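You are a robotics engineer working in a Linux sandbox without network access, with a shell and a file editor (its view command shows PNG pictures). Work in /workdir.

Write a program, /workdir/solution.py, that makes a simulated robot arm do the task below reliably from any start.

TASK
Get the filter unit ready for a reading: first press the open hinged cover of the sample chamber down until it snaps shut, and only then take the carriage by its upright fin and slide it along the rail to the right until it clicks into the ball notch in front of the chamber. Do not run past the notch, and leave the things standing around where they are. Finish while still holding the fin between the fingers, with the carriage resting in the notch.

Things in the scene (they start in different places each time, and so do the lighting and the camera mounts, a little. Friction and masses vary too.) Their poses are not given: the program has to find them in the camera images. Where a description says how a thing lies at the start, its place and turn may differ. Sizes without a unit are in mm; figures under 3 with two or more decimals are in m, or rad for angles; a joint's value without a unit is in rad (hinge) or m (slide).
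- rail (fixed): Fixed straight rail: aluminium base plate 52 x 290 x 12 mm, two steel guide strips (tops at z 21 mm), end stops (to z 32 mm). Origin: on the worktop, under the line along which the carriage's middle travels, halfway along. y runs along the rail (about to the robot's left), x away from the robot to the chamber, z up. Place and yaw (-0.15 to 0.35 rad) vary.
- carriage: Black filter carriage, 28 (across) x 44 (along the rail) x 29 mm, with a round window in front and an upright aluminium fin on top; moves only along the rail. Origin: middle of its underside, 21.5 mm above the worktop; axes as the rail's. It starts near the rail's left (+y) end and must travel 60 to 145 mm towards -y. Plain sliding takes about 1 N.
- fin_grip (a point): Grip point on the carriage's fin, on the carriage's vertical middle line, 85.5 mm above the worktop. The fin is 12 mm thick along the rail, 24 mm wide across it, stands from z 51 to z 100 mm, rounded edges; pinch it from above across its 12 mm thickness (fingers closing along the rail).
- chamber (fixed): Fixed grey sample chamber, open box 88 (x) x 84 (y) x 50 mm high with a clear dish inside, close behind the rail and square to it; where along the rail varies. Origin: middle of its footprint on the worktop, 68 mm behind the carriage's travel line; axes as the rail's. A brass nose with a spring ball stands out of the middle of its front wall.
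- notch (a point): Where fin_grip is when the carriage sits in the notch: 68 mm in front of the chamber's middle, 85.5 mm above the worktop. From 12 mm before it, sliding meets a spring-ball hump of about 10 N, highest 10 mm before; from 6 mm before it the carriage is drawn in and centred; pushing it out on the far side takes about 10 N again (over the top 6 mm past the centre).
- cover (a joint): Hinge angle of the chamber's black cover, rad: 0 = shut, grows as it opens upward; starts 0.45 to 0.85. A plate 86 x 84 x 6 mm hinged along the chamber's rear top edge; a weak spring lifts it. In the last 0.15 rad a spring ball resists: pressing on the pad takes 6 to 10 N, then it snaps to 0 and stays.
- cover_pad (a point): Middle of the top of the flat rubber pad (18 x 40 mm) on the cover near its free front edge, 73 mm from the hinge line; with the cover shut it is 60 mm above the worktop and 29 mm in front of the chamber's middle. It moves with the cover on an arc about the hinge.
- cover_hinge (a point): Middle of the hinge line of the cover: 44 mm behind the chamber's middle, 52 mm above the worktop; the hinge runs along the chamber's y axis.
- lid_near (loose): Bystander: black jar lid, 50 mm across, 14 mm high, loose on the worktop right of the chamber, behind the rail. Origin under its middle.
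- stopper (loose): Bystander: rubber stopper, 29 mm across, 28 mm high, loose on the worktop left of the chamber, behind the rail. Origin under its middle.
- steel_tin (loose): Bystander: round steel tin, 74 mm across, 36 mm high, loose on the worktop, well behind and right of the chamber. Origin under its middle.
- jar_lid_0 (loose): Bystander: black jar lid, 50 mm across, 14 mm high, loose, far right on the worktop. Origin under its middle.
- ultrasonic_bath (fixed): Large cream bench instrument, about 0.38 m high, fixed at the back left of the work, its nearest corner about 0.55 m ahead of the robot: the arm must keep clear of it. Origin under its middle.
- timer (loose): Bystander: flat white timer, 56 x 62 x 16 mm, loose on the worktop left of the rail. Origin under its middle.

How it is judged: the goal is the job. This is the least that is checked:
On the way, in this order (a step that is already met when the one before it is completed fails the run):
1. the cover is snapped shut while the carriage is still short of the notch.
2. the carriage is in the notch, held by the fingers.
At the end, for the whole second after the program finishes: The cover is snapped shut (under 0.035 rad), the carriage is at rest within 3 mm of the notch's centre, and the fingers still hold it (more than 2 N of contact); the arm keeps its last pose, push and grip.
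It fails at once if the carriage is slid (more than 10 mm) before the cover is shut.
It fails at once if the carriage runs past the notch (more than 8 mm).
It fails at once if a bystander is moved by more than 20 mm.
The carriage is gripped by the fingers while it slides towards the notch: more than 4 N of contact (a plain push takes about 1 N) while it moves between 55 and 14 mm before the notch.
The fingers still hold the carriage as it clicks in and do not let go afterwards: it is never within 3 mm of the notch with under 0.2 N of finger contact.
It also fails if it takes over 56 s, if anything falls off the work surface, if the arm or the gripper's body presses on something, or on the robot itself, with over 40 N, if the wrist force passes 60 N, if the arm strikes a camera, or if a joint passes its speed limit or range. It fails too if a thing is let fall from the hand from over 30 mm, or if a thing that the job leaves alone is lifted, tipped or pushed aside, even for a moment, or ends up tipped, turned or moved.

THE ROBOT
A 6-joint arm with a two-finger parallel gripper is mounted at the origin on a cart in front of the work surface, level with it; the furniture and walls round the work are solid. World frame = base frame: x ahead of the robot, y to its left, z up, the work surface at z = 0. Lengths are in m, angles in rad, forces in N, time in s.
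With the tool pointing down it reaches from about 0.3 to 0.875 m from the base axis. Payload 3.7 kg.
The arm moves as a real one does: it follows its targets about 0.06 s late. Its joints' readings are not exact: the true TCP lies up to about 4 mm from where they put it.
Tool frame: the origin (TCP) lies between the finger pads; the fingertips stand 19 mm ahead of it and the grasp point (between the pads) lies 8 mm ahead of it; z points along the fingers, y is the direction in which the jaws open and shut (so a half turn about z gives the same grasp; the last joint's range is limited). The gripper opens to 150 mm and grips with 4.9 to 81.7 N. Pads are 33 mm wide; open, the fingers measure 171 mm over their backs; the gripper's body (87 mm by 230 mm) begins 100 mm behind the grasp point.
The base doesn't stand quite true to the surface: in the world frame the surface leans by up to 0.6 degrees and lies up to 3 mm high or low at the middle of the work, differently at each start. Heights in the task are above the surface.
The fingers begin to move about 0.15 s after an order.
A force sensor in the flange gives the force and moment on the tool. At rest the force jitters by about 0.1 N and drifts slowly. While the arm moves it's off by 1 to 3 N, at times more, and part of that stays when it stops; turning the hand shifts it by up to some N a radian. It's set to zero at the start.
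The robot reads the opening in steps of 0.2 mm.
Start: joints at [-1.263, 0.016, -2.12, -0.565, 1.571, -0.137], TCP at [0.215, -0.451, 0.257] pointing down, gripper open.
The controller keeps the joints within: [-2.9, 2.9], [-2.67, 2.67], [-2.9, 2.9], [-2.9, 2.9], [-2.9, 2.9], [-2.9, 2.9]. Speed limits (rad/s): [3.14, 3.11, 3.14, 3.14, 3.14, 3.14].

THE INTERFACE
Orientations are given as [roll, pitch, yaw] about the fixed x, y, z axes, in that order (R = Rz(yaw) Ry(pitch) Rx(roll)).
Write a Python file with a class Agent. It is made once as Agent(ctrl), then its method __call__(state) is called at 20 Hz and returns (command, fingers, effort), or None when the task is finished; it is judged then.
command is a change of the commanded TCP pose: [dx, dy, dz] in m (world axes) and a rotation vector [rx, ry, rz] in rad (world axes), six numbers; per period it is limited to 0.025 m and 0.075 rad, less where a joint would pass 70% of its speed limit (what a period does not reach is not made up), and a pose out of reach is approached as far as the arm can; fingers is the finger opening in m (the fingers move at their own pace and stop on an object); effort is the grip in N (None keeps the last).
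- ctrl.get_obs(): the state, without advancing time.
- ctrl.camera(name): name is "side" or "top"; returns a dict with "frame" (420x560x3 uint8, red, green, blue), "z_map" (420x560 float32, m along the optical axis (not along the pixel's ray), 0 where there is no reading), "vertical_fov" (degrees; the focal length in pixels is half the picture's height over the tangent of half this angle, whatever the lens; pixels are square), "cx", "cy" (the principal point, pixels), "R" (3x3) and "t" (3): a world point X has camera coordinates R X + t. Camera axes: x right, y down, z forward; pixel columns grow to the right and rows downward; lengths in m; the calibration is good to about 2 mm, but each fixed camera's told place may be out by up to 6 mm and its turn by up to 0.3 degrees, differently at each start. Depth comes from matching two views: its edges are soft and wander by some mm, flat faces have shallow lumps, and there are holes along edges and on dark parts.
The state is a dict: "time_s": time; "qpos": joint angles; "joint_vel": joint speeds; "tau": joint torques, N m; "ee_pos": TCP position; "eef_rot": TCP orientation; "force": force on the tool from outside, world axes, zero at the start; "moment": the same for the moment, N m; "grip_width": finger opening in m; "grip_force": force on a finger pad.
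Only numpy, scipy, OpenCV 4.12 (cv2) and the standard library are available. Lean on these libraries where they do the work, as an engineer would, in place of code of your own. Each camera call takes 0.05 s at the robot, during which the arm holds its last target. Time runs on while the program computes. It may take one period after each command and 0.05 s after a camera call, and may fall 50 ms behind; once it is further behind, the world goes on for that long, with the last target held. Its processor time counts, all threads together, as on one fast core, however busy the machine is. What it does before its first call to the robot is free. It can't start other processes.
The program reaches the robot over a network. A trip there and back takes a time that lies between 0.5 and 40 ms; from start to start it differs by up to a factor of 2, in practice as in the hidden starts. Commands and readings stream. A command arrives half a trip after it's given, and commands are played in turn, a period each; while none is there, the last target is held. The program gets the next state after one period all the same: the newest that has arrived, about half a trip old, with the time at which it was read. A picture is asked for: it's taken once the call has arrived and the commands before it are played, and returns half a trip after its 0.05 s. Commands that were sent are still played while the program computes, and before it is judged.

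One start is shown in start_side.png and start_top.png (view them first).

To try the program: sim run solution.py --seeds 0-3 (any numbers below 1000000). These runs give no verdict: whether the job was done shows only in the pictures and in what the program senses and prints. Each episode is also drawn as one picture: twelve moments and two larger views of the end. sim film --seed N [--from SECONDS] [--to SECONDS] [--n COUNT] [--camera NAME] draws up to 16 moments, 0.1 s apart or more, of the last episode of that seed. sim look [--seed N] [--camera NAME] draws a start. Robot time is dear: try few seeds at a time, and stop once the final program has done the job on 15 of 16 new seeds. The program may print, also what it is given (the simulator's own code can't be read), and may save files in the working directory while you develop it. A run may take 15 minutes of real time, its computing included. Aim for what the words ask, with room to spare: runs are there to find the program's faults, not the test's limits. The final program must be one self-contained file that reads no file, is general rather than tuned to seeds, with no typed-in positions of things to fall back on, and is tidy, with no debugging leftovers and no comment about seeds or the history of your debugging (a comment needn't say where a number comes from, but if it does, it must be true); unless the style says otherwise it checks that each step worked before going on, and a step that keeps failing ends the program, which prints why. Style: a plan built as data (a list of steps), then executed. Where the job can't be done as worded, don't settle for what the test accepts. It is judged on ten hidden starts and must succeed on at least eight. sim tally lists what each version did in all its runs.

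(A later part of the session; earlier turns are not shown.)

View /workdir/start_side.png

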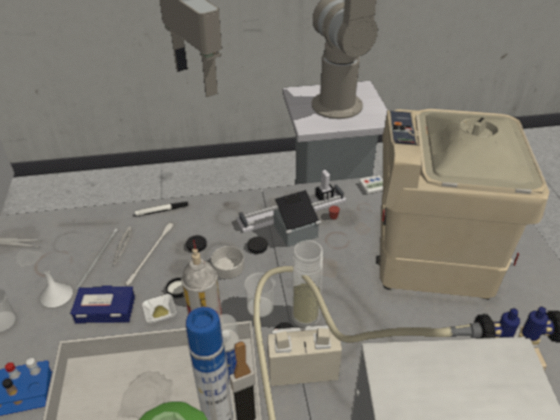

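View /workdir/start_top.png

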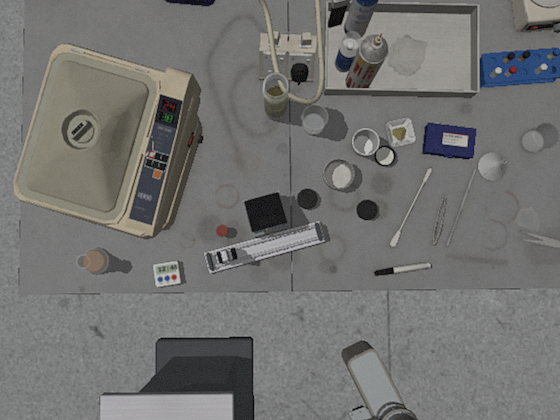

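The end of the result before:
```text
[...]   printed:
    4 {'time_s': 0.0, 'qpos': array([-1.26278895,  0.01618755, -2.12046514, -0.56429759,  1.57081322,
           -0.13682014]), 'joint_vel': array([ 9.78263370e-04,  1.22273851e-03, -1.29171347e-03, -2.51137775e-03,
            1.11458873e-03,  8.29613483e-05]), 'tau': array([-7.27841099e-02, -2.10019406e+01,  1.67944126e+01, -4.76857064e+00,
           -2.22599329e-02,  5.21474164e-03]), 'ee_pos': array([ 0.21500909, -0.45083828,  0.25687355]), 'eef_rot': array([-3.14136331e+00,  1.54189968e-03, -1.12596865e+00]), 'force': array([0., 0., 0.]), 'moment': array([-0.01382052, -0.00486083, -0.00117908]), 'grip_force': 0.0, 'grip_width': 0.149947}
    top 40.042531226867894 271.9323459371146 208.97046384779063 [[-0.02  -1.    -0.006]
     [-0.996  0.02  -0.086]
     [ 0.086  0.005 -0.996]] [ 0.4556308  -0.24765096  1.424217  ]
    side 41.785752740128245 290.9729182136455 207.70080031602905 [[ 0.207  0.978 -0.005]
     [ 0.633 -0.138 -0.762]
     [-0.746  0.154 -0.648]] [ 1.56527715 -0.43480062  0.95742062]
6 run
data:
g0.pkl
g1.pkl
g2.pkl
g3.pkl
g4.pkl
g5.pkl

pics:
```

```bash
cd /workdir; cat > viz.py <<'E'
import numpy as np, pickle, cv2, sys
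def cloud(c,z=None):
    z=c['z_map'] if z is None else z
    f=210/np.tan(np.radians(c['vertical_fov'])/2)
    v,u=np.mgrid[:420,:560]
    P=np.stack([(u-c['cx'])/f*z,(v-c['cy'])/f*z,z],-1)
    return (P-c['t'])@c['R']
def proj(c,X):
    f=210/np.tan(np.radians(c['vertical_fov'])/2)
    p=np.asarray(X)@c['R'].T+c['t']
    return np.stack([p[...,0]/p[...,2]*f+c['cx'],p[...,1]/p[...,2]*f+c['cy']],-1)
if __name__=='__main__':
  for cam in('top','side'):
    rows=[]
    for n in range(6):
        d=pickle.load(open(f'data/g{n}.pkl','rb'))
        c=d[cam][0]
        W=cloud(c); u,v=proj(c,[0.5,-0.17,0.03]).astype(int)
        sl=(slice(v-55,v+55),slice(u-90,u+90))
        h=cv2.applyColorMap(np.clip((W[...,2]+.01)/.13*255,0,255).astype(np.uint8),cv2.COLORMAP_TURBO); h[c['z_map']==0]=255
        a=cv2.resize(c['frame'][sl][...,::-1],None,fx=4,fy=4,interpolation=cv2.INTER_CUBIC)
        b=cv2.resize(h[sl],None,fx=4,fy=4,interpolation=cv2.INTER_NEAREST)
        rows.append(np.hstack([a,b]))
        z=[x['z_map'] for x in d[cam]]; m=(z[0]>0)&(z[1]>0)
        print(cam,n,np.median(np.abs(z[0]-z[1])[m]),np.abs(d[cam][0]['frame'].astype(int)-d[cam][1]['frame']).mean())
    cv2.imwrite(f'v_{cam}0.png',np.vstack(rows[:3])); cv2.imwrite(f'v_{cam}1.png',np.vstack(rows[3:]))
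E
python3 viz.py
```

View /workdir/v_top0.png

View /workdir/v_side0.png

```text
top 0 0.0041413307 2.4197959183673468
top 1 0.0040507317 2.4139583333333334
top 2 0.0041265488 2.4701190476190478
top 3 0.0040273666 2.442043650793651
top 4 0.004151821 2.492563775510204
top 5 0.0039556026 2.4361011904761907
side 0 0.0044178963 1.1592828798185941
side 1 0.0043411255 1.208843537414966
side 2 0.0043096542 1.2430385487528344
side 3 0.0043691397 1.1889526643990929
side 4 0.0044623613 1.226578798185941
side 5 0.004412651 1.2295677437641723
```

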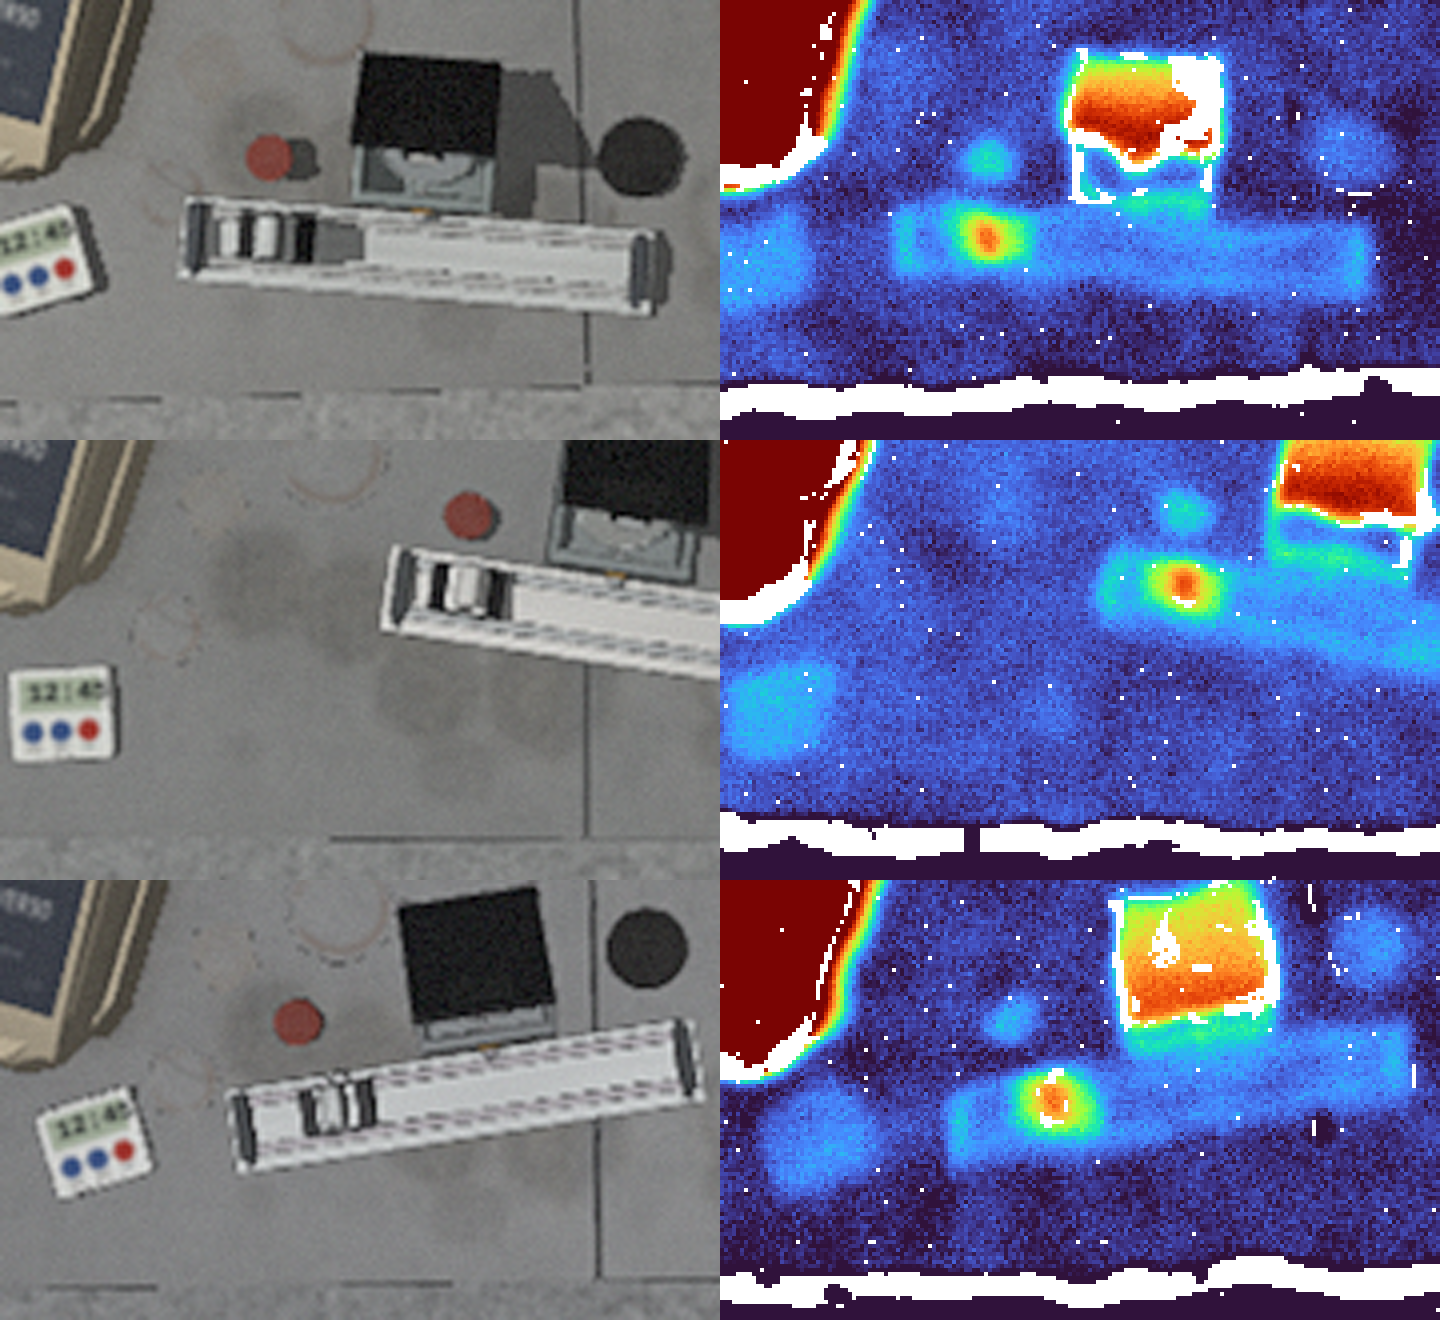

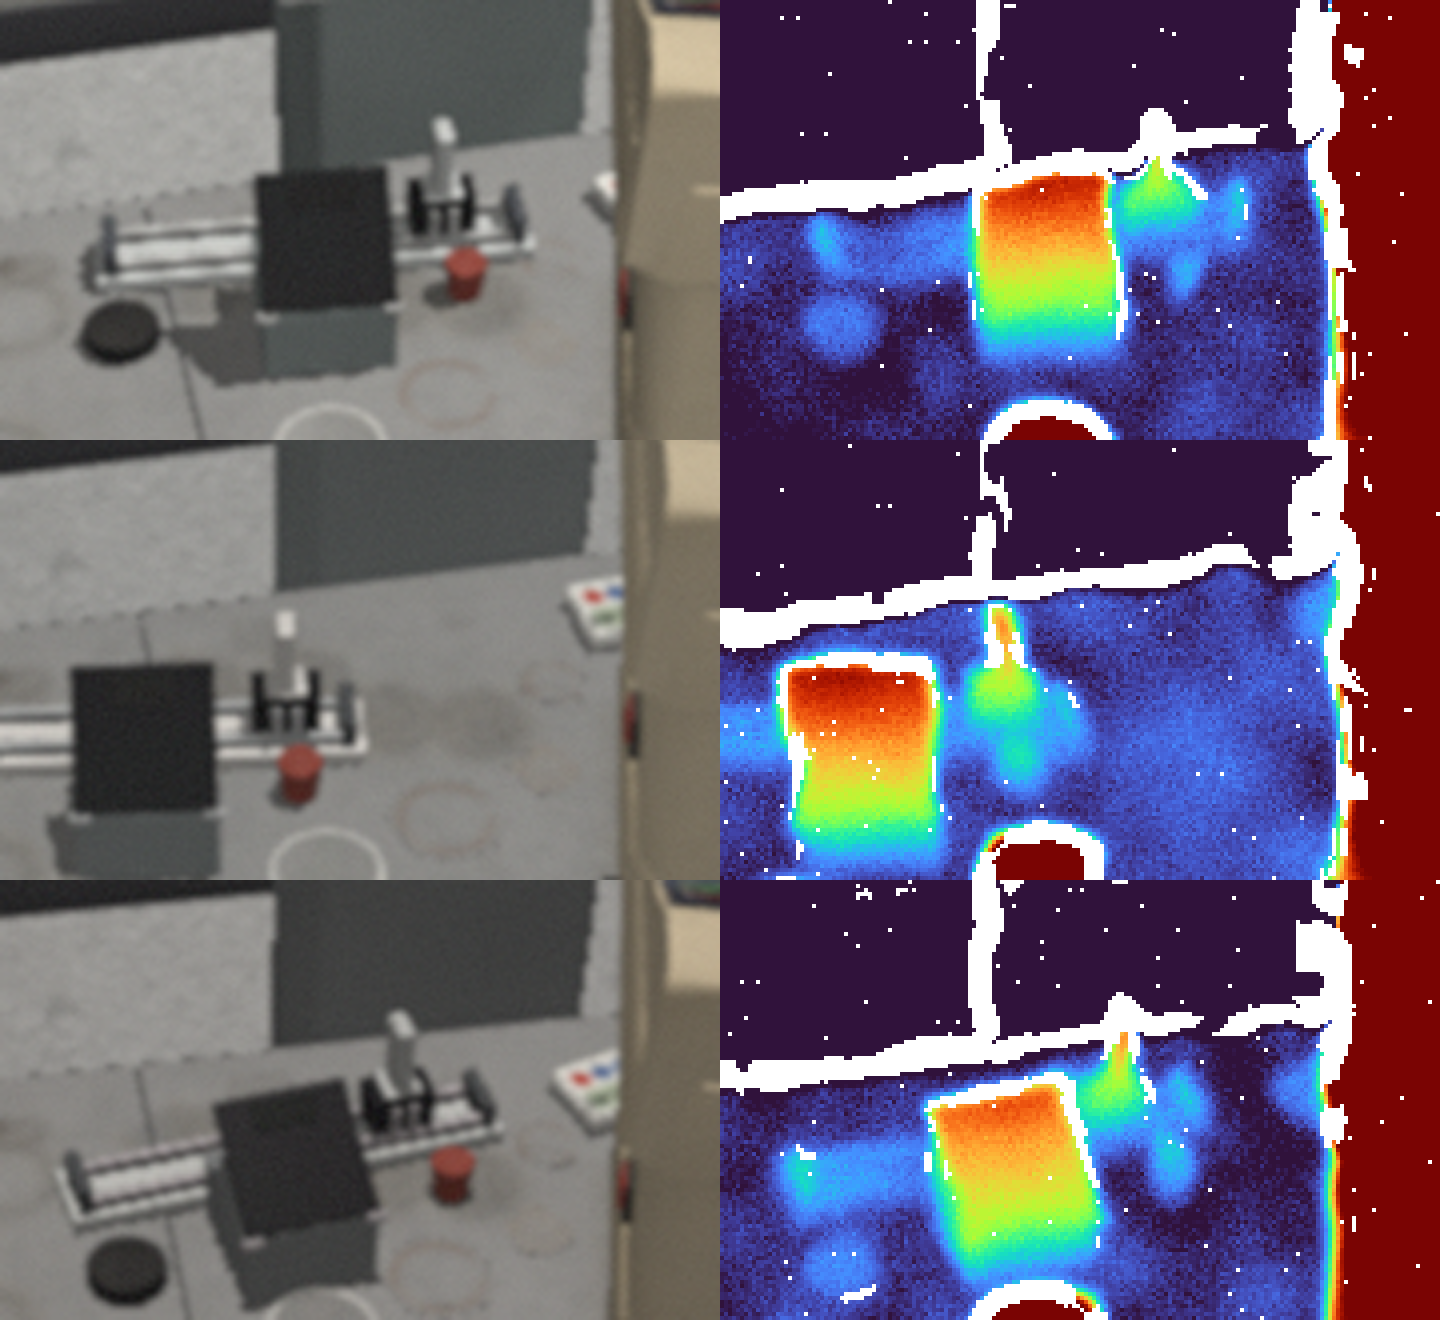

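```bash
cd /workdir; cat > viz2.py <<'E'
from viz import *
rows=[];full=[]
for n in range(6):
    d=pickle.load(open(f'data/g{n}.pkl','rb'))
    c=d['top'][0]
    img=np.mean([x['frame'] for x in d['top']],0).astype(np.uint8)[...,::-1]
    Z=np.array([x['z_map'] for x in d['top']]); k=(Z>0).sum(0); z=Z.sum(0)/np.maximum(k,1)
    W=cloud(c,z); u,v=proj(c,[0.52,-0.17,0.03]).astype(int)
    sl=(slice(v-55,v+45),slice(u-80,u+100))
    rows.append(cv2.resize(img[sl],None,fx=5,fy=5,interpolation=cv2.INTER_CUBIC))
    h=cv2.applyColorMap(np.clip((W[...,2]+.02)/.25*255,0,255).astype(np.uint8),cv2.COLORMAP_TURBO); h[z==0]=255
    full.append(np.hstack([img,h])[:330])
cv2.imwrite('a.png',np.vstack([np.hstack(rows[i:i+2]) for i in(0,2,4)]))
cv2.imwrite('b.png',np.vstack(full[2:]))
E
python3 viz2.py
```

View /workdir/a.png

View /workdir/b.png

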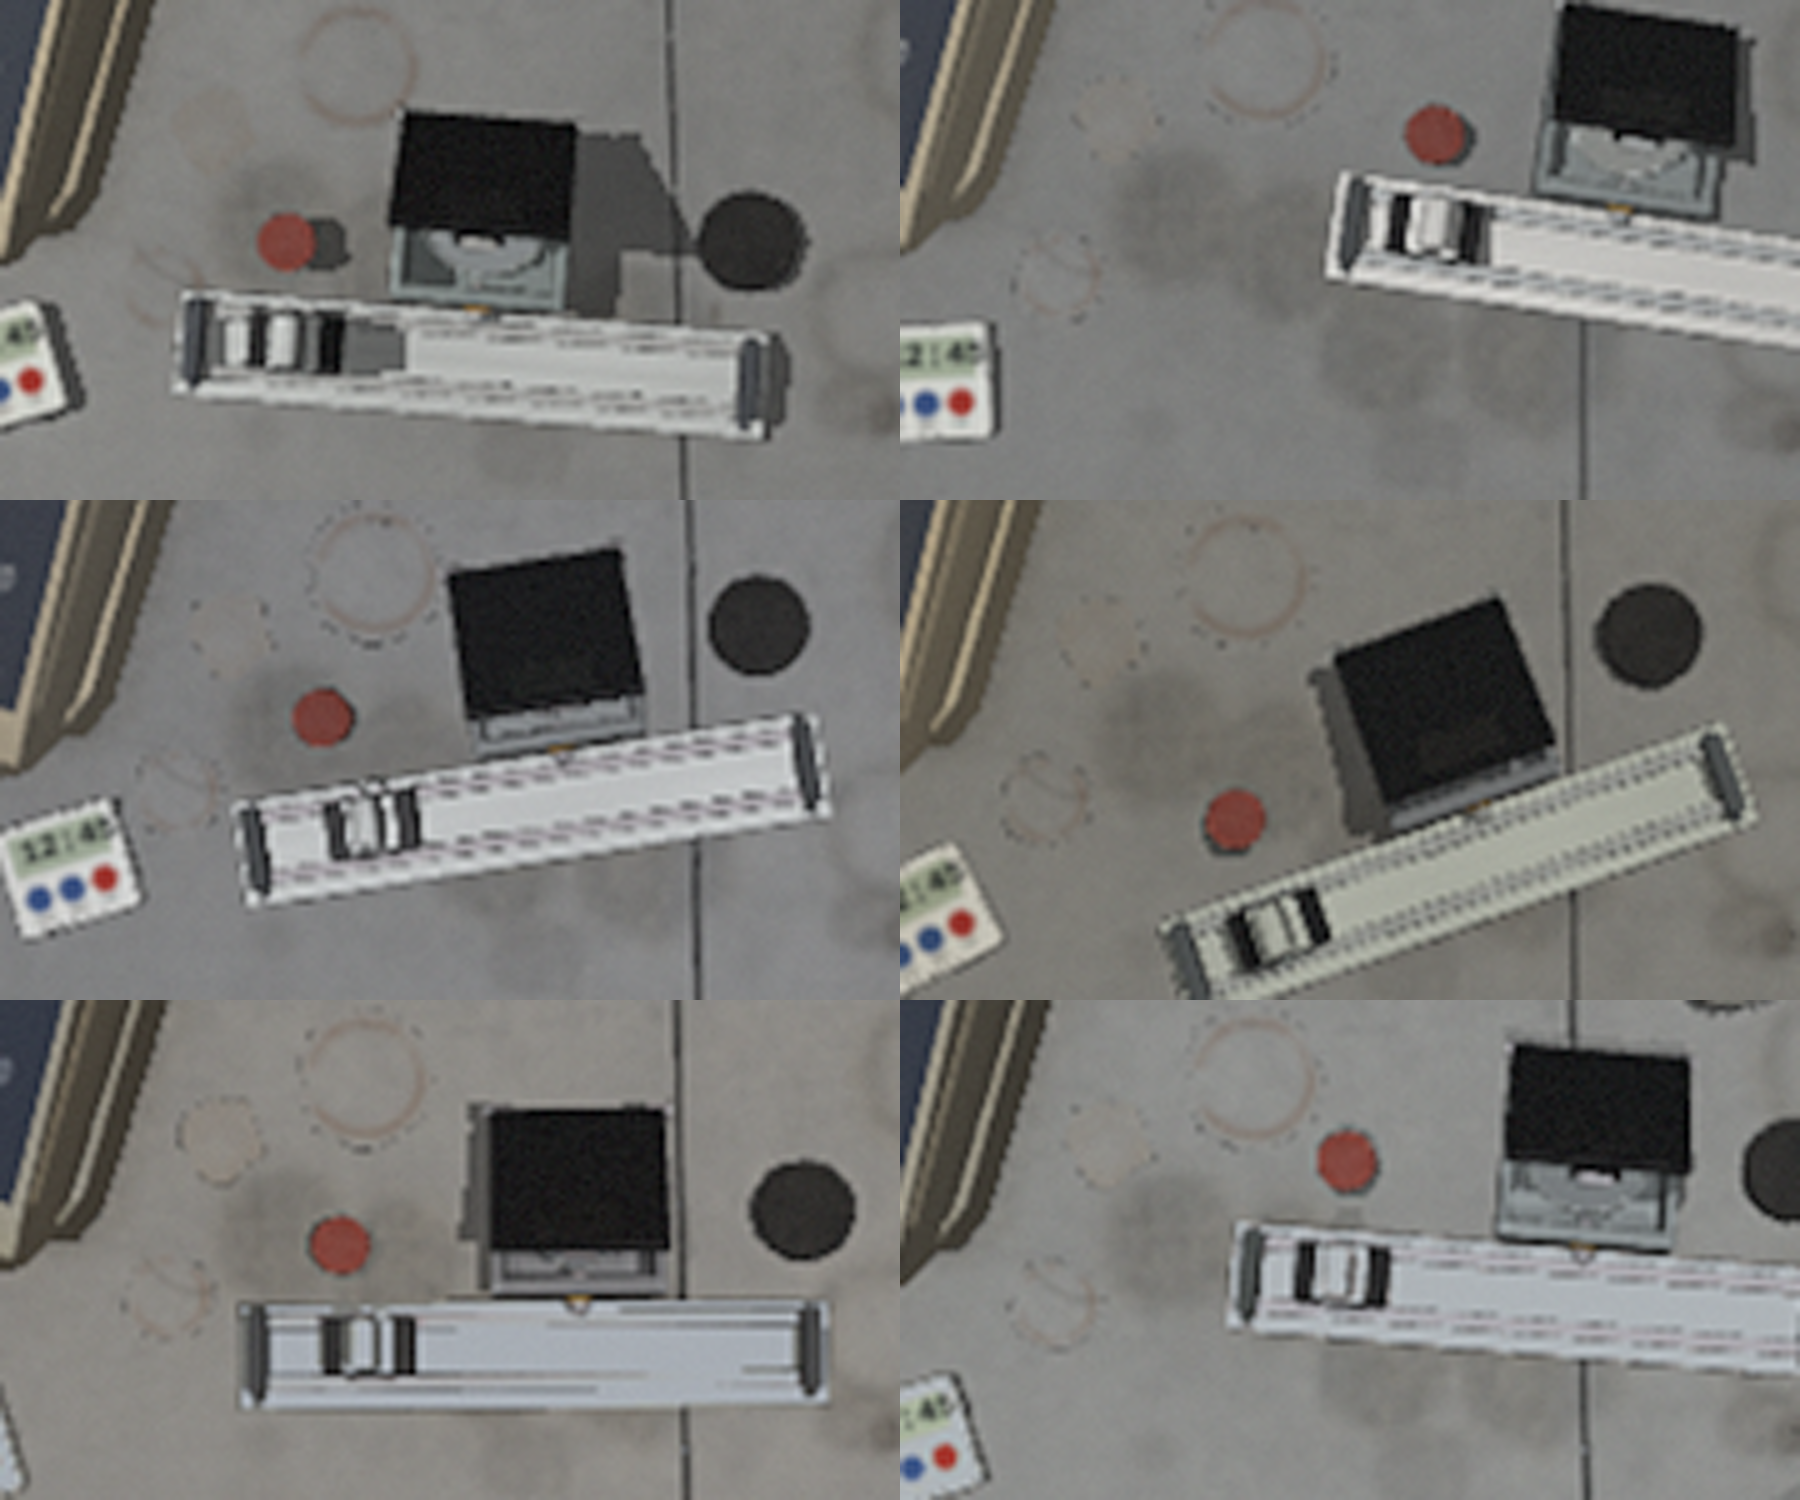

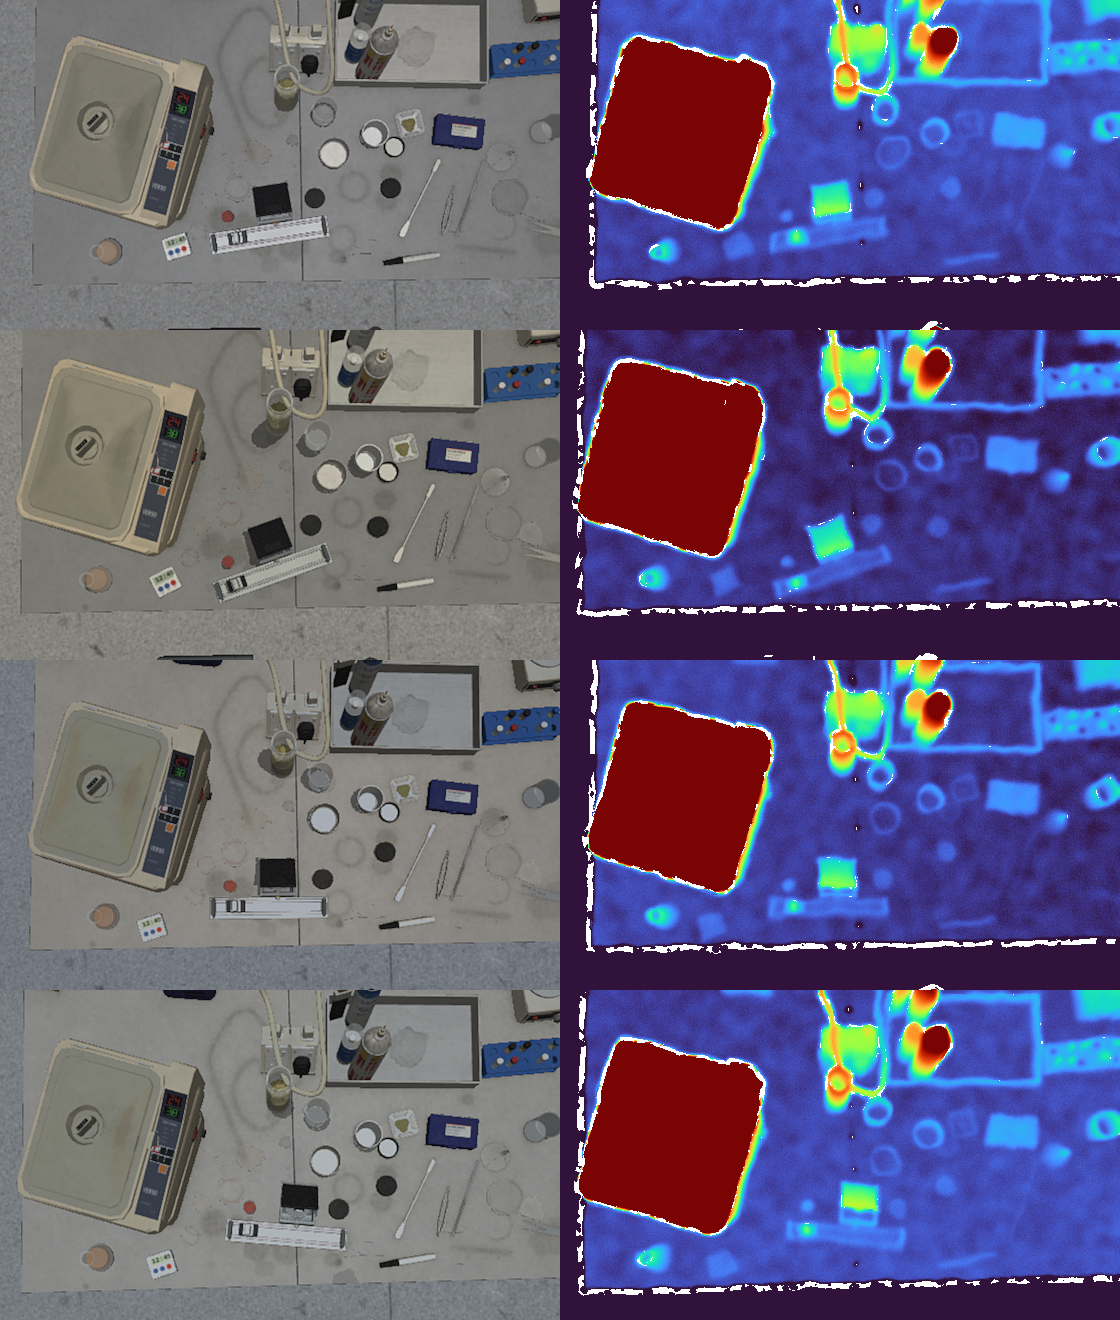

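```bash
cd /workdir; cat > viz3.py <<'E'
from viz import *
out=[]
for n in range(6):
    d=pickle.load(open(f'data/g{n}.pkl','rb'))
    im=np.full((450,500,3),255,np.uint8)
    for cam in('top','side'):
        c=d[cam][0]
        Z=np.array([x['z_map'] for x in d[cam]]); k=(Z>0).sum(0); z=Z.sum(0)/np.maximum(k,1)
        W=cloud(c,z)[k>=3]
        m=(W[:,0]>.45)&(W[:,0]<.7)&(W[:,1]>-.45)&(W[:,1]<-.1)&(abs(W[:,2])<.012)
        A=np.c_[W[m,0]-.55,W[m,1]+.25,np.ones(m.sum())]; w=np.ones(m.sum(),bool)
        for _ in range(5):
            p=np.linalg.lstsq(A[w],W[m,2][w],rcond=None)[0]; w=abs(A@p-W[m,2])<.005
        print(n,cam,p.round(4))
        W=W[(W[:,2]>.008)]; W=W[np.argsort(W[:,2])]
        if cam=='side': W=W[W[:,2]>.15]
        r=((.85-W[:,0])*1000).astype(int); cc=((.08-W[:,1])*1000).astype(int)
        col=cv2.applyColorMap(np.clip(W[:,2]/.4*255,0,255).astype(np.uint8)[:,None],cv2.COLORMAP_TURBO)[:,0]
        for a,b,q in zip(r,cc,col):
            if 0<=a<450 and 0<=b<500: im[a:a+2,b:b+2]=q
    for g in range(0,500,50):
        im[g:g+1]=128; im[:,max(g-20,0)]=128
        cv2.putText(im,f'{.85-g/1000:.2f}',(0,g),0,.35,(0,0,0)); cv2.putText(im,f'{.1-g/1000:.2f}',(g-20,445),0,.35,(0,0,0))
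    out.append(im)
cv2.imwrite('a.png',np.vstack([np.hstack(out[:3]),np.hstack(out[3:])]))
E
python3 viz3.py
```

View /workdir/a.png

```text
0 top [-0.0023  0.0198 -0.0018]
0 side [-0.0036  0.0185 -0.0056]
1 top [0.0097 0.0067 0.0013]
1 side [ 0.0003  0.0076 -0.0002]
2 top [ 0.0143 -0.0004 -0.003 ]
2 side [ 0.0084 -0.0064 -0.0037]
3 top [-0.0072 -0.0014 -0.0086]
3 side [-0.0115 -0.0029 -0.0039]
4 top [-0.0082  0.009  -0.0053]
4 side [-0.0026  0.0107 -0.0054]
5 top [-0.0126 -0.0029  0.0012]
5 side [-0.0116 -0.005   0.0027]
```

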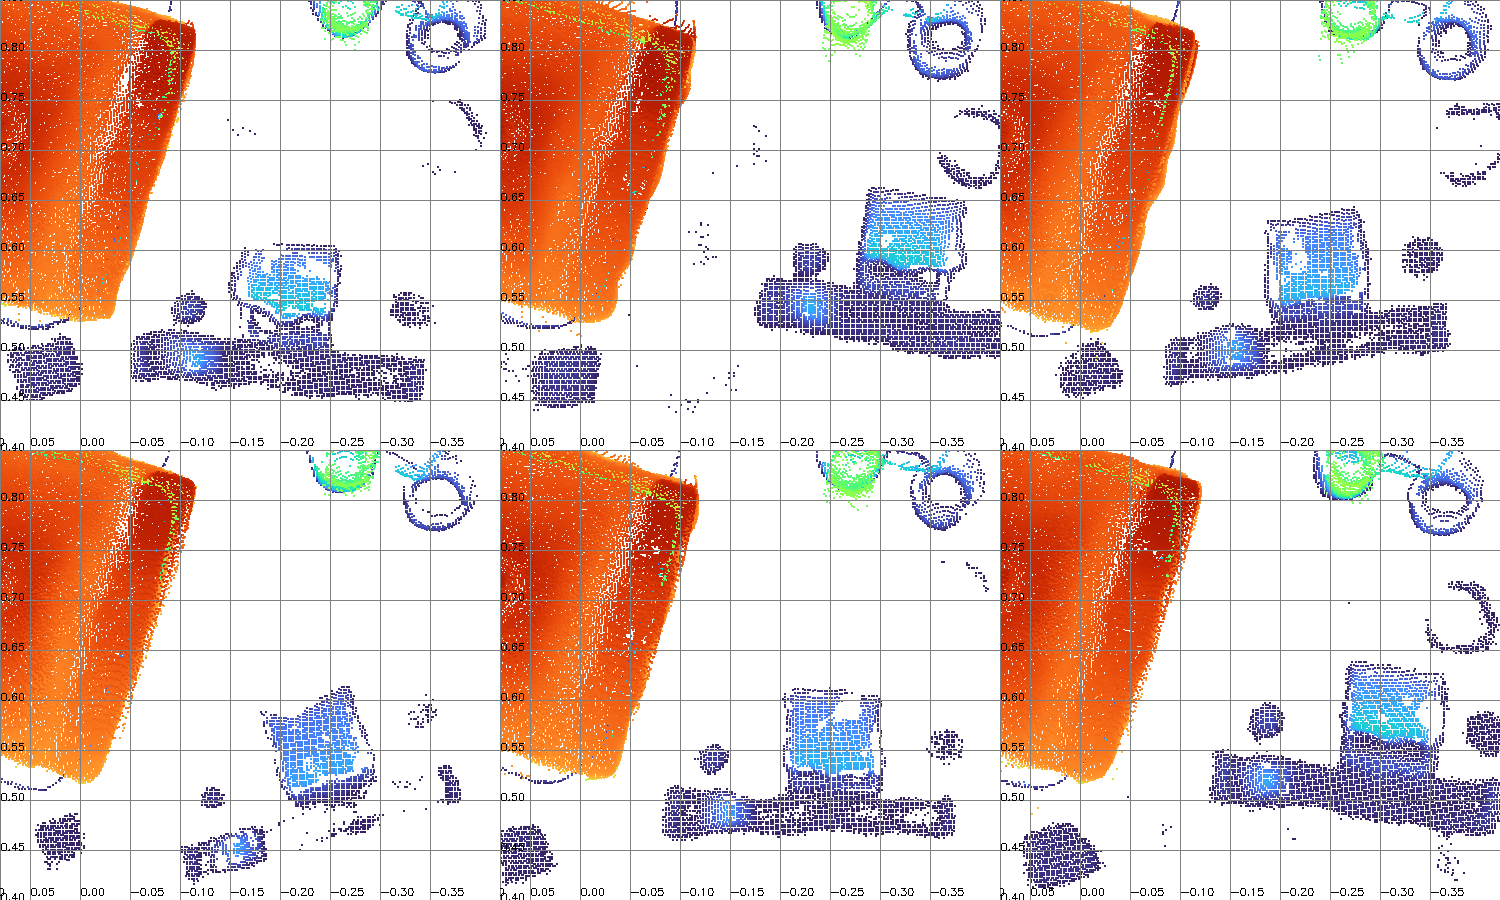

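```bash
cd /workdir; cat > solution.py <<'E'
"""Shut the sample chamber's cover, then slide the filter carriage into its notch.

The cameras place the unit to within some millimetres; the wrist's force sensor
finds the cover's stop and the middle of the notch. Units: m, rad, N, s.
"""
from dataclasses import dataclass
from typing import Callable

import cv2
import numpy as np
from scipy import ndimage, optimize
from scipy.spatial.transform import Rotation

cv2.setNumThreads(1)

# The unit, in rail axes, measured from the worktop under the notch.
RAIL_WIDTH, RAIL_LENGTH, RAIL_TOP = 0.052, 0.290, 0.012
RAIL_YAWS = np.arange(-0.24, 0.45, 0.03)
CARRIAGE_LENGTH, CARRIAGE_BOTTOM, CARRIAGE_TOP = 0.044, 0.0215, 0.0505
FIN_THICKNESS, FIN_GRIP_Z, FIN_TOP = 0.012, 0.0855, 0.100
HINGE_X, HINGE_Z = 0.112, 0.052
COVER_LENGTH, COVER_WIDTH, COVER_THICKNESS = 0.086, 0.084, 0.006
PAD_RADIUS, PAD_RISE = 0.073, 0.008

# The robot.
PERIOD = 0.05
REACH = (0.3, 0.875)
TCP_TO_TIP, TCP_TO_GRASP = 0.019, 0.008
BODY_HALF_SIZE = np.array([0.0435, 0.115])
BODY_START = 0.100 - TCP_TO_GRASP

UP = np.array([0.0, 0.0, 1.0])


class StepFailed(Exception):
    """A step did not have the effect it should have had."""


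# ---------------------------------------------------------------- perception

@dataclass
class Frame:
    """Rail axes with their origin at a place on the worktop."""
    x: float
    y: float
    yaw: float

    @property
    def axes(self):
        return Rotation.from_euler("z", self.yaw).as_matrix()

    def to_world(self, local):
        return np.asarray(local) @ self.axes.T + [self.x, self.y, 0.0]

    def to_local(self, world):
        return (np.asarray(world) - [self.x, self.y, 0.0]) @ self.axes

    def shifted(self, across=0.0, along=0.0, turn=0.0):
        x, y, _ = self.to_world([across, along, 0.0])
        return Frame(x, y, self.yaw + turn)


class View:
    """Several pictures of one camera, averaged. Heights are above the worktop it sees."""

    def __init__(self, shots):
        first = shots[0]
        self.rot, self.shift = np.asarray(first["R"]), np.asarray(first["t"])
        self.eye = -self.rot.T @ self.shift
        self.centre = np.array([first["cx"], first["cy"]])
        self.grey = np.mean([cv2.cvtColor(s["frame"], cv2.COLOR_RGB2GRAY) for s in shots], axis=0)
        rows, cols = self.grey.shape
        self.focal = rows / 2 / np.tan(np.radians(first["vertical_fov"]) / 2)

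        depths = np.array([s["z_map"] for s in shots])
        readings = (depths > 0).sum(axis=0)
        depth = np.where(readings > 0, depths.sum(axis=0) / np.maximum(readings, 1), np.nan)
        pixels = np.dstack(np.meshgrid(np.arange(cols), np.arange(rows)))
        rays = np.dstack([(pixels - self.centre) / self.focal, np.ones((rows, cols))])
        self.cloud = (rays * depth[..., None] - self.shift) @ self.rot
        self.plane = self._fit_worktop()
        self.cloud[..., 2] -= self._worktop_z(self.cloud)

    def _fit_worktop(self):
        points = self.cloud[::3, ::3].reshape(-1, 3)
        points = points[(np.abs(points[:, 2]) < 0.025) & (np.hypot(*points[:, :2].T) < REACH[1])
                        & (points[:, 0] > REACH[0])]
        if len(points) < 200:
            raise StepFailed("the worktop is not in view")
        design = np.c_[points[:, :2], np.ones(len(points))]
        return optimize.least_squares(lambda p: design @ p - points[:, 2], np.zeros(3),
                                      loss="cauchy", f_scale=0.002).x

    def _worktop_z(self, points):
        return points[..., :2] @ self.plane[:2] + self.plane[2]

    def sample(self, image, points):
        """Values of a picture-sized image at the places where the points appear."""
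        seen = (points + self._worktop_z(points)[..., None] * UP) @ self.rot.T + self.shift
        pixels = seen[..., :2] / seen[..., 2:] * self.focal + self.centre
        return ndimage.map_coordinates(image, [pixels[..., 1], pixels[..., 0]], order=1, mode="nearest")

    def contrast(self, frame, edges):
        """Mean rise in brightness over edges, each (start, end, direction of the rise)."""
        offsets = np.array([0.001, 0.002, 0.003])[:, None, None]
        rises = []
        for start, end, direction in edges:
            line, step = np.linspace(start, end, 40), offsets * direction
            bright, dark = self.sample(self.grey, frame.to_world([line + step, line - step]))
            rises.append(np.mean(bright - dark))
        return np.mean(rises)

    def points(self):
        return self.cloud[np.isfinite(self.cloud[..., 2])]


def cover_point(angle, radius, rise=0.0, along=0.0):
    """A point of the cover: radius from the hinge, rise above the plate's underside."""
    c, s = np.cos(angle), np.sin(angle)
    return np.array([HINGE_X - radius * c + rise * s, along, HINGE_Z + radius * s + rise * c])


def cover_edges(angle):
    """The black cover's two sides and its free edge."""
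    half, rise = COVER_WIDTH / 2, COVER_THICKNESS / 2
    edges = [(cover_point(angle, 0.01, rise, side * half), cover_point(angle, 0.08, rise, side * half),
              [0, side, 0]) for side in (-1, 1)]
    return edges + [(cover_point(angle, COVER_LENGTH, 0, -0.9 * half),
                     cover_point(angle, COVER_LENGTH, 0, 0.9 * half), [-1, 0, 0])]


def maximise(score, start, scale):
    """Local maximum of score, sought from start in steps of about scale."""
    simplex = np.vstack([np.zeros(len(scale)), np.eye(len(scale))])
    best = optimize.minimize(lambda u: -score(*(start + u * np.array(scale))), simplex[0], method="Nelder-Mead",
                             options={"initial_simplex": simplex, "xatol": 0.03, "fatol": 0.03})
    return start + best.x * np.array(scale)


def find_rail(view):
    """The rail's frame: a low, bright bar is matched on a map, then its long edges are fitted."""
    cell = 0.003
    xs, ys = np.arange(REACH[0], REACH[1], cell), np.arange(-REACH[1], REACH[1], cell)
    grid = np.dstack([*np.meshgrid(xs, ys, indexing="ij"), np.full((len(xs), len(ys)), RAIL_TOP)])
    grey = view.sample(view.grey, grid)
    height = view.sample(np.nan_to_num(view.cloud[..., 2]), grid)
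    worktop_grey = np.median(grey[np.abs(height) < 0.004])
    bright = np.clip((grey / worktop_grey - 1) / 0.4, 0, 1)
    low = np.clip(height / RAIL_TOP, 0, 1) * (height < 0.04)
    evidence = (bright + low).astype(np.float32)

    half_rows, half_cols = 28, 58
    across, along = np.mgrid[-half_rows:half_rows + 1, -half_cols:half_cols + 1] * cell
    matches = []
    for yaw in RAIL_YAWS:
        bar = ((np.abs(across * np.cos(yaw) + along * np.sin(yaw)) < RAIL_WIDTH / 2)
               & (np.abs(along * np.cos(yaw) - across * np.sin(yaw)) < RAIL_LENGTH / 2))
        template = (bar / bar.sum() - ~bar / (~bar).sum()).astype(np.float32)
        _, score, _, (col, row) = cv2.minMaxLoc(cv2.filter2D(evidence, -1, template))
        matches.append((score, xs[row], ys[col], yaw))
    score, *pose = max(matches)
    if score < 0.6:
        raise StepFailed("no rail is in view")

    rough, end = Frame(*pose), 0.45 * RAIL_LENGTH
    edges = [([side * RAIL_WIDTH / 2, -end, RAIL_TOP], [side * RAIL_WIDTH / 2, end, RAIL_TOP], [-side, 0, 0])
             for side in (-1, 1)]
    shift, turn = maximise(lambda d, a: view.contrast(rough.shifted(d, 0, a), edges), [0, 0], [0.002, 0.015])
    return rough.shifted(shift, 0, turn)


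def find_cover(view, rail):
    """The frame under the notch and the cover's angle, from the black cover's outline."""
    def score(along, angle):
        return view.contrast(rail.shifted(along=along), cover_edges(angle))

    def darkness(along):
        patch = [cover_point(0.65, r, along=along + y) for r in (0.02, 0.04, 0.06)
                 for y in np.linspace(-COVER_WIDTH / 2, COVER_WIDTH / 2, 29)]
        return -view.sample(view.grey, rail.to_world(patch)).mean()

    along = max(np.arange(-RAIL_LENGTH / 2, RAIL_LENGTH / 2, 0.002), key=darkness)
    angle = max(np.arange(0.0, 1.05, 0.03), key=lambda a: score(along, a))
    along, angle = maximise(score, [along, angle], [0.002, 0.03])
    if score(along, angle) < 15:
        raise StepFailed("no cover is in view behind the rail")
    return rail.shifted(along=along), angle


def find_carriage(view, unit):
    """The carriage's distance from the notch: the tallest thing on the rail, then its black ends."""
    points = unit.to_local(view.points())
    tall = points[(np.abs(points[:, 0]) < 0.014) & (points[:, 1] > 0.03) & (points[:, 1] < 0.18)
                  & (points[:, 2] > 0.045) & (points[:, 2] < FIN_TOP + 0.02)]
    if len(tall) < 15:
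        raise StepFailed("no carriage is in view on the rail")
    rough = np.median(tall[:, 1])

    edges = []
    for side in (-1, 1):
        end_face_seen = side * (unit.to_local(view.eye)[1] - rough) > CARRIAGE_LENGTH / 2
        y, z = side * CARRIAGE_LENGTH / 2, CARRIAGE_BOTTOM if end_face_seen else CARRIAGE_TOP
        edges.append(([-0.01, y, z], [0.01, y, z], [0, side, 0]))
    return max(rough + np.arange(-0.007, 0.007, 0.00025), key=lambda s: view.contrast(unit.shifted(along=s), edges))
E
cat > tp.py <<'E'
import pickle,time,sys,glob
from solution import *
from viz import proj
tiles=[]
for f in sorted(glob.glob('data/g*.pkl'))[-12:]:
    d=pickle.load(open(f,'rb')); t=time.time()
    v=View(d['top']); r=find_rail(v); u,a=find_cover(v,r); s=find_carriage(v,u); t=time.time()-t
    sv=View(d['side'])
    print(f,np.round([r.x,r.y,r.yaw,u.x,u.y,a,s,t],4),u.to_world([0,s,0]).round(3),v.plane.round(4),round(v.contrast(u,cover_edges(a))))
    for name,vv in(('top',v),('side',sv)):
        c=d[name][0]; k=5
        im=cv2.resize(vv.grey.astype(np.uint8),None,fx=k,fy=k,interpolation=cv2.INTER_CUBIC); im=cv2.cvtColor(im,cv2.COLOR_GRAY2BGR)
        def P(fr,p):
            w=fr.to_world(np.array(p,float)); w=w+vv._worktop_z(w)[...,None]*UP
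            return ((proj(c,w)+.5)*k-.5).round().astype(np.int32)
        cv2.polylines(im,[P(r,[[-.026,-.145,.012],[.026,-.145,.012],[.026,.145,.012],[-.026,.145,.012]])],1,(0,0,255))
        cv2.polylines(im,[P(u,[cover_point(a,R,.003,y) for R,y in((0,-.042),(.086,-.042),(.086,.042),(0,.042))])],1,(0,255,0))
        cv2.polylines(im,[P(u,[[x,s+y,.0505] for x,y in((-.014,-.022),(.014,-.022),(.014,.022),(-.014,.022))])],1,(0,255,255))
        cv2.polylines(im,[P(u,[[x,s+y,.1] for x,y in((-.012,-.006),(.012,-.006),(.012,.006),(-.012,.006))])],1,(255,0,255))
        x,y=P(r,[.03,0,.04]); tiles.append(im[y-190:y+190,x-340:x+340])
cv2.imwrite('a.png',np.vstack([np.hstack(tiles[i:i+2]) for i in range(0,6,2)]))
cv2.imwrite('b.png',np.vstack([np.hstack(tiles[i:i+2]) for i in range(6,12,2)]))
E
python3 tp.py
```

View /workdir/a.png

View /workdir/b.png

```text
data/g0.pkl [ 0.4799 -0.197  -0.1051  0.4793 -0.202   0.8835  0.0863  0.2587] [ 0.488 -0.116  0.   ] [ 0.0041  0.0085 -0.003 ] 63
data/g1.pkl [ 0.5255 -0.3261 -0.1459  0.527  -0.3158  0.8414  0.0857  0.2403] [ 0.539 -0.231  0.   ] [0.0004 0.0057 0.0025] 52
data/g2.pkl [ 0.5043 -0.224   0.1429  0.5079 -0.2488  0.6105  0.0953  0.2606] [ 0.494 -0.154  0.   ] [ 0.0122 -0.0008 -0.01  ] 81
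data/g3.pkl [ 0.4743 -0.2419  0.324   0.4807 -0.2612  0.5898  0.1094  0.253 ] [ 0.446 -0.157  0.   ] [-0.009   0.0021 -0.0037] 50
data/g4.pkl [ 0.4843 -0.23   -0.0129  0.484  -0.2524  0.677   0.1013  0.2422] [ 0.485 -0.151  0.   ] [-0.0015  0.0084 -0.0026] 63
data/g5.pkl [ 0.507  -0.275  -0.1145  0.5042 -0.2994  0.8887  0.112   0.2394] [ 0.517 -0.188  0.   ] [-0.0072 -0.0021  0.0041] 85
```

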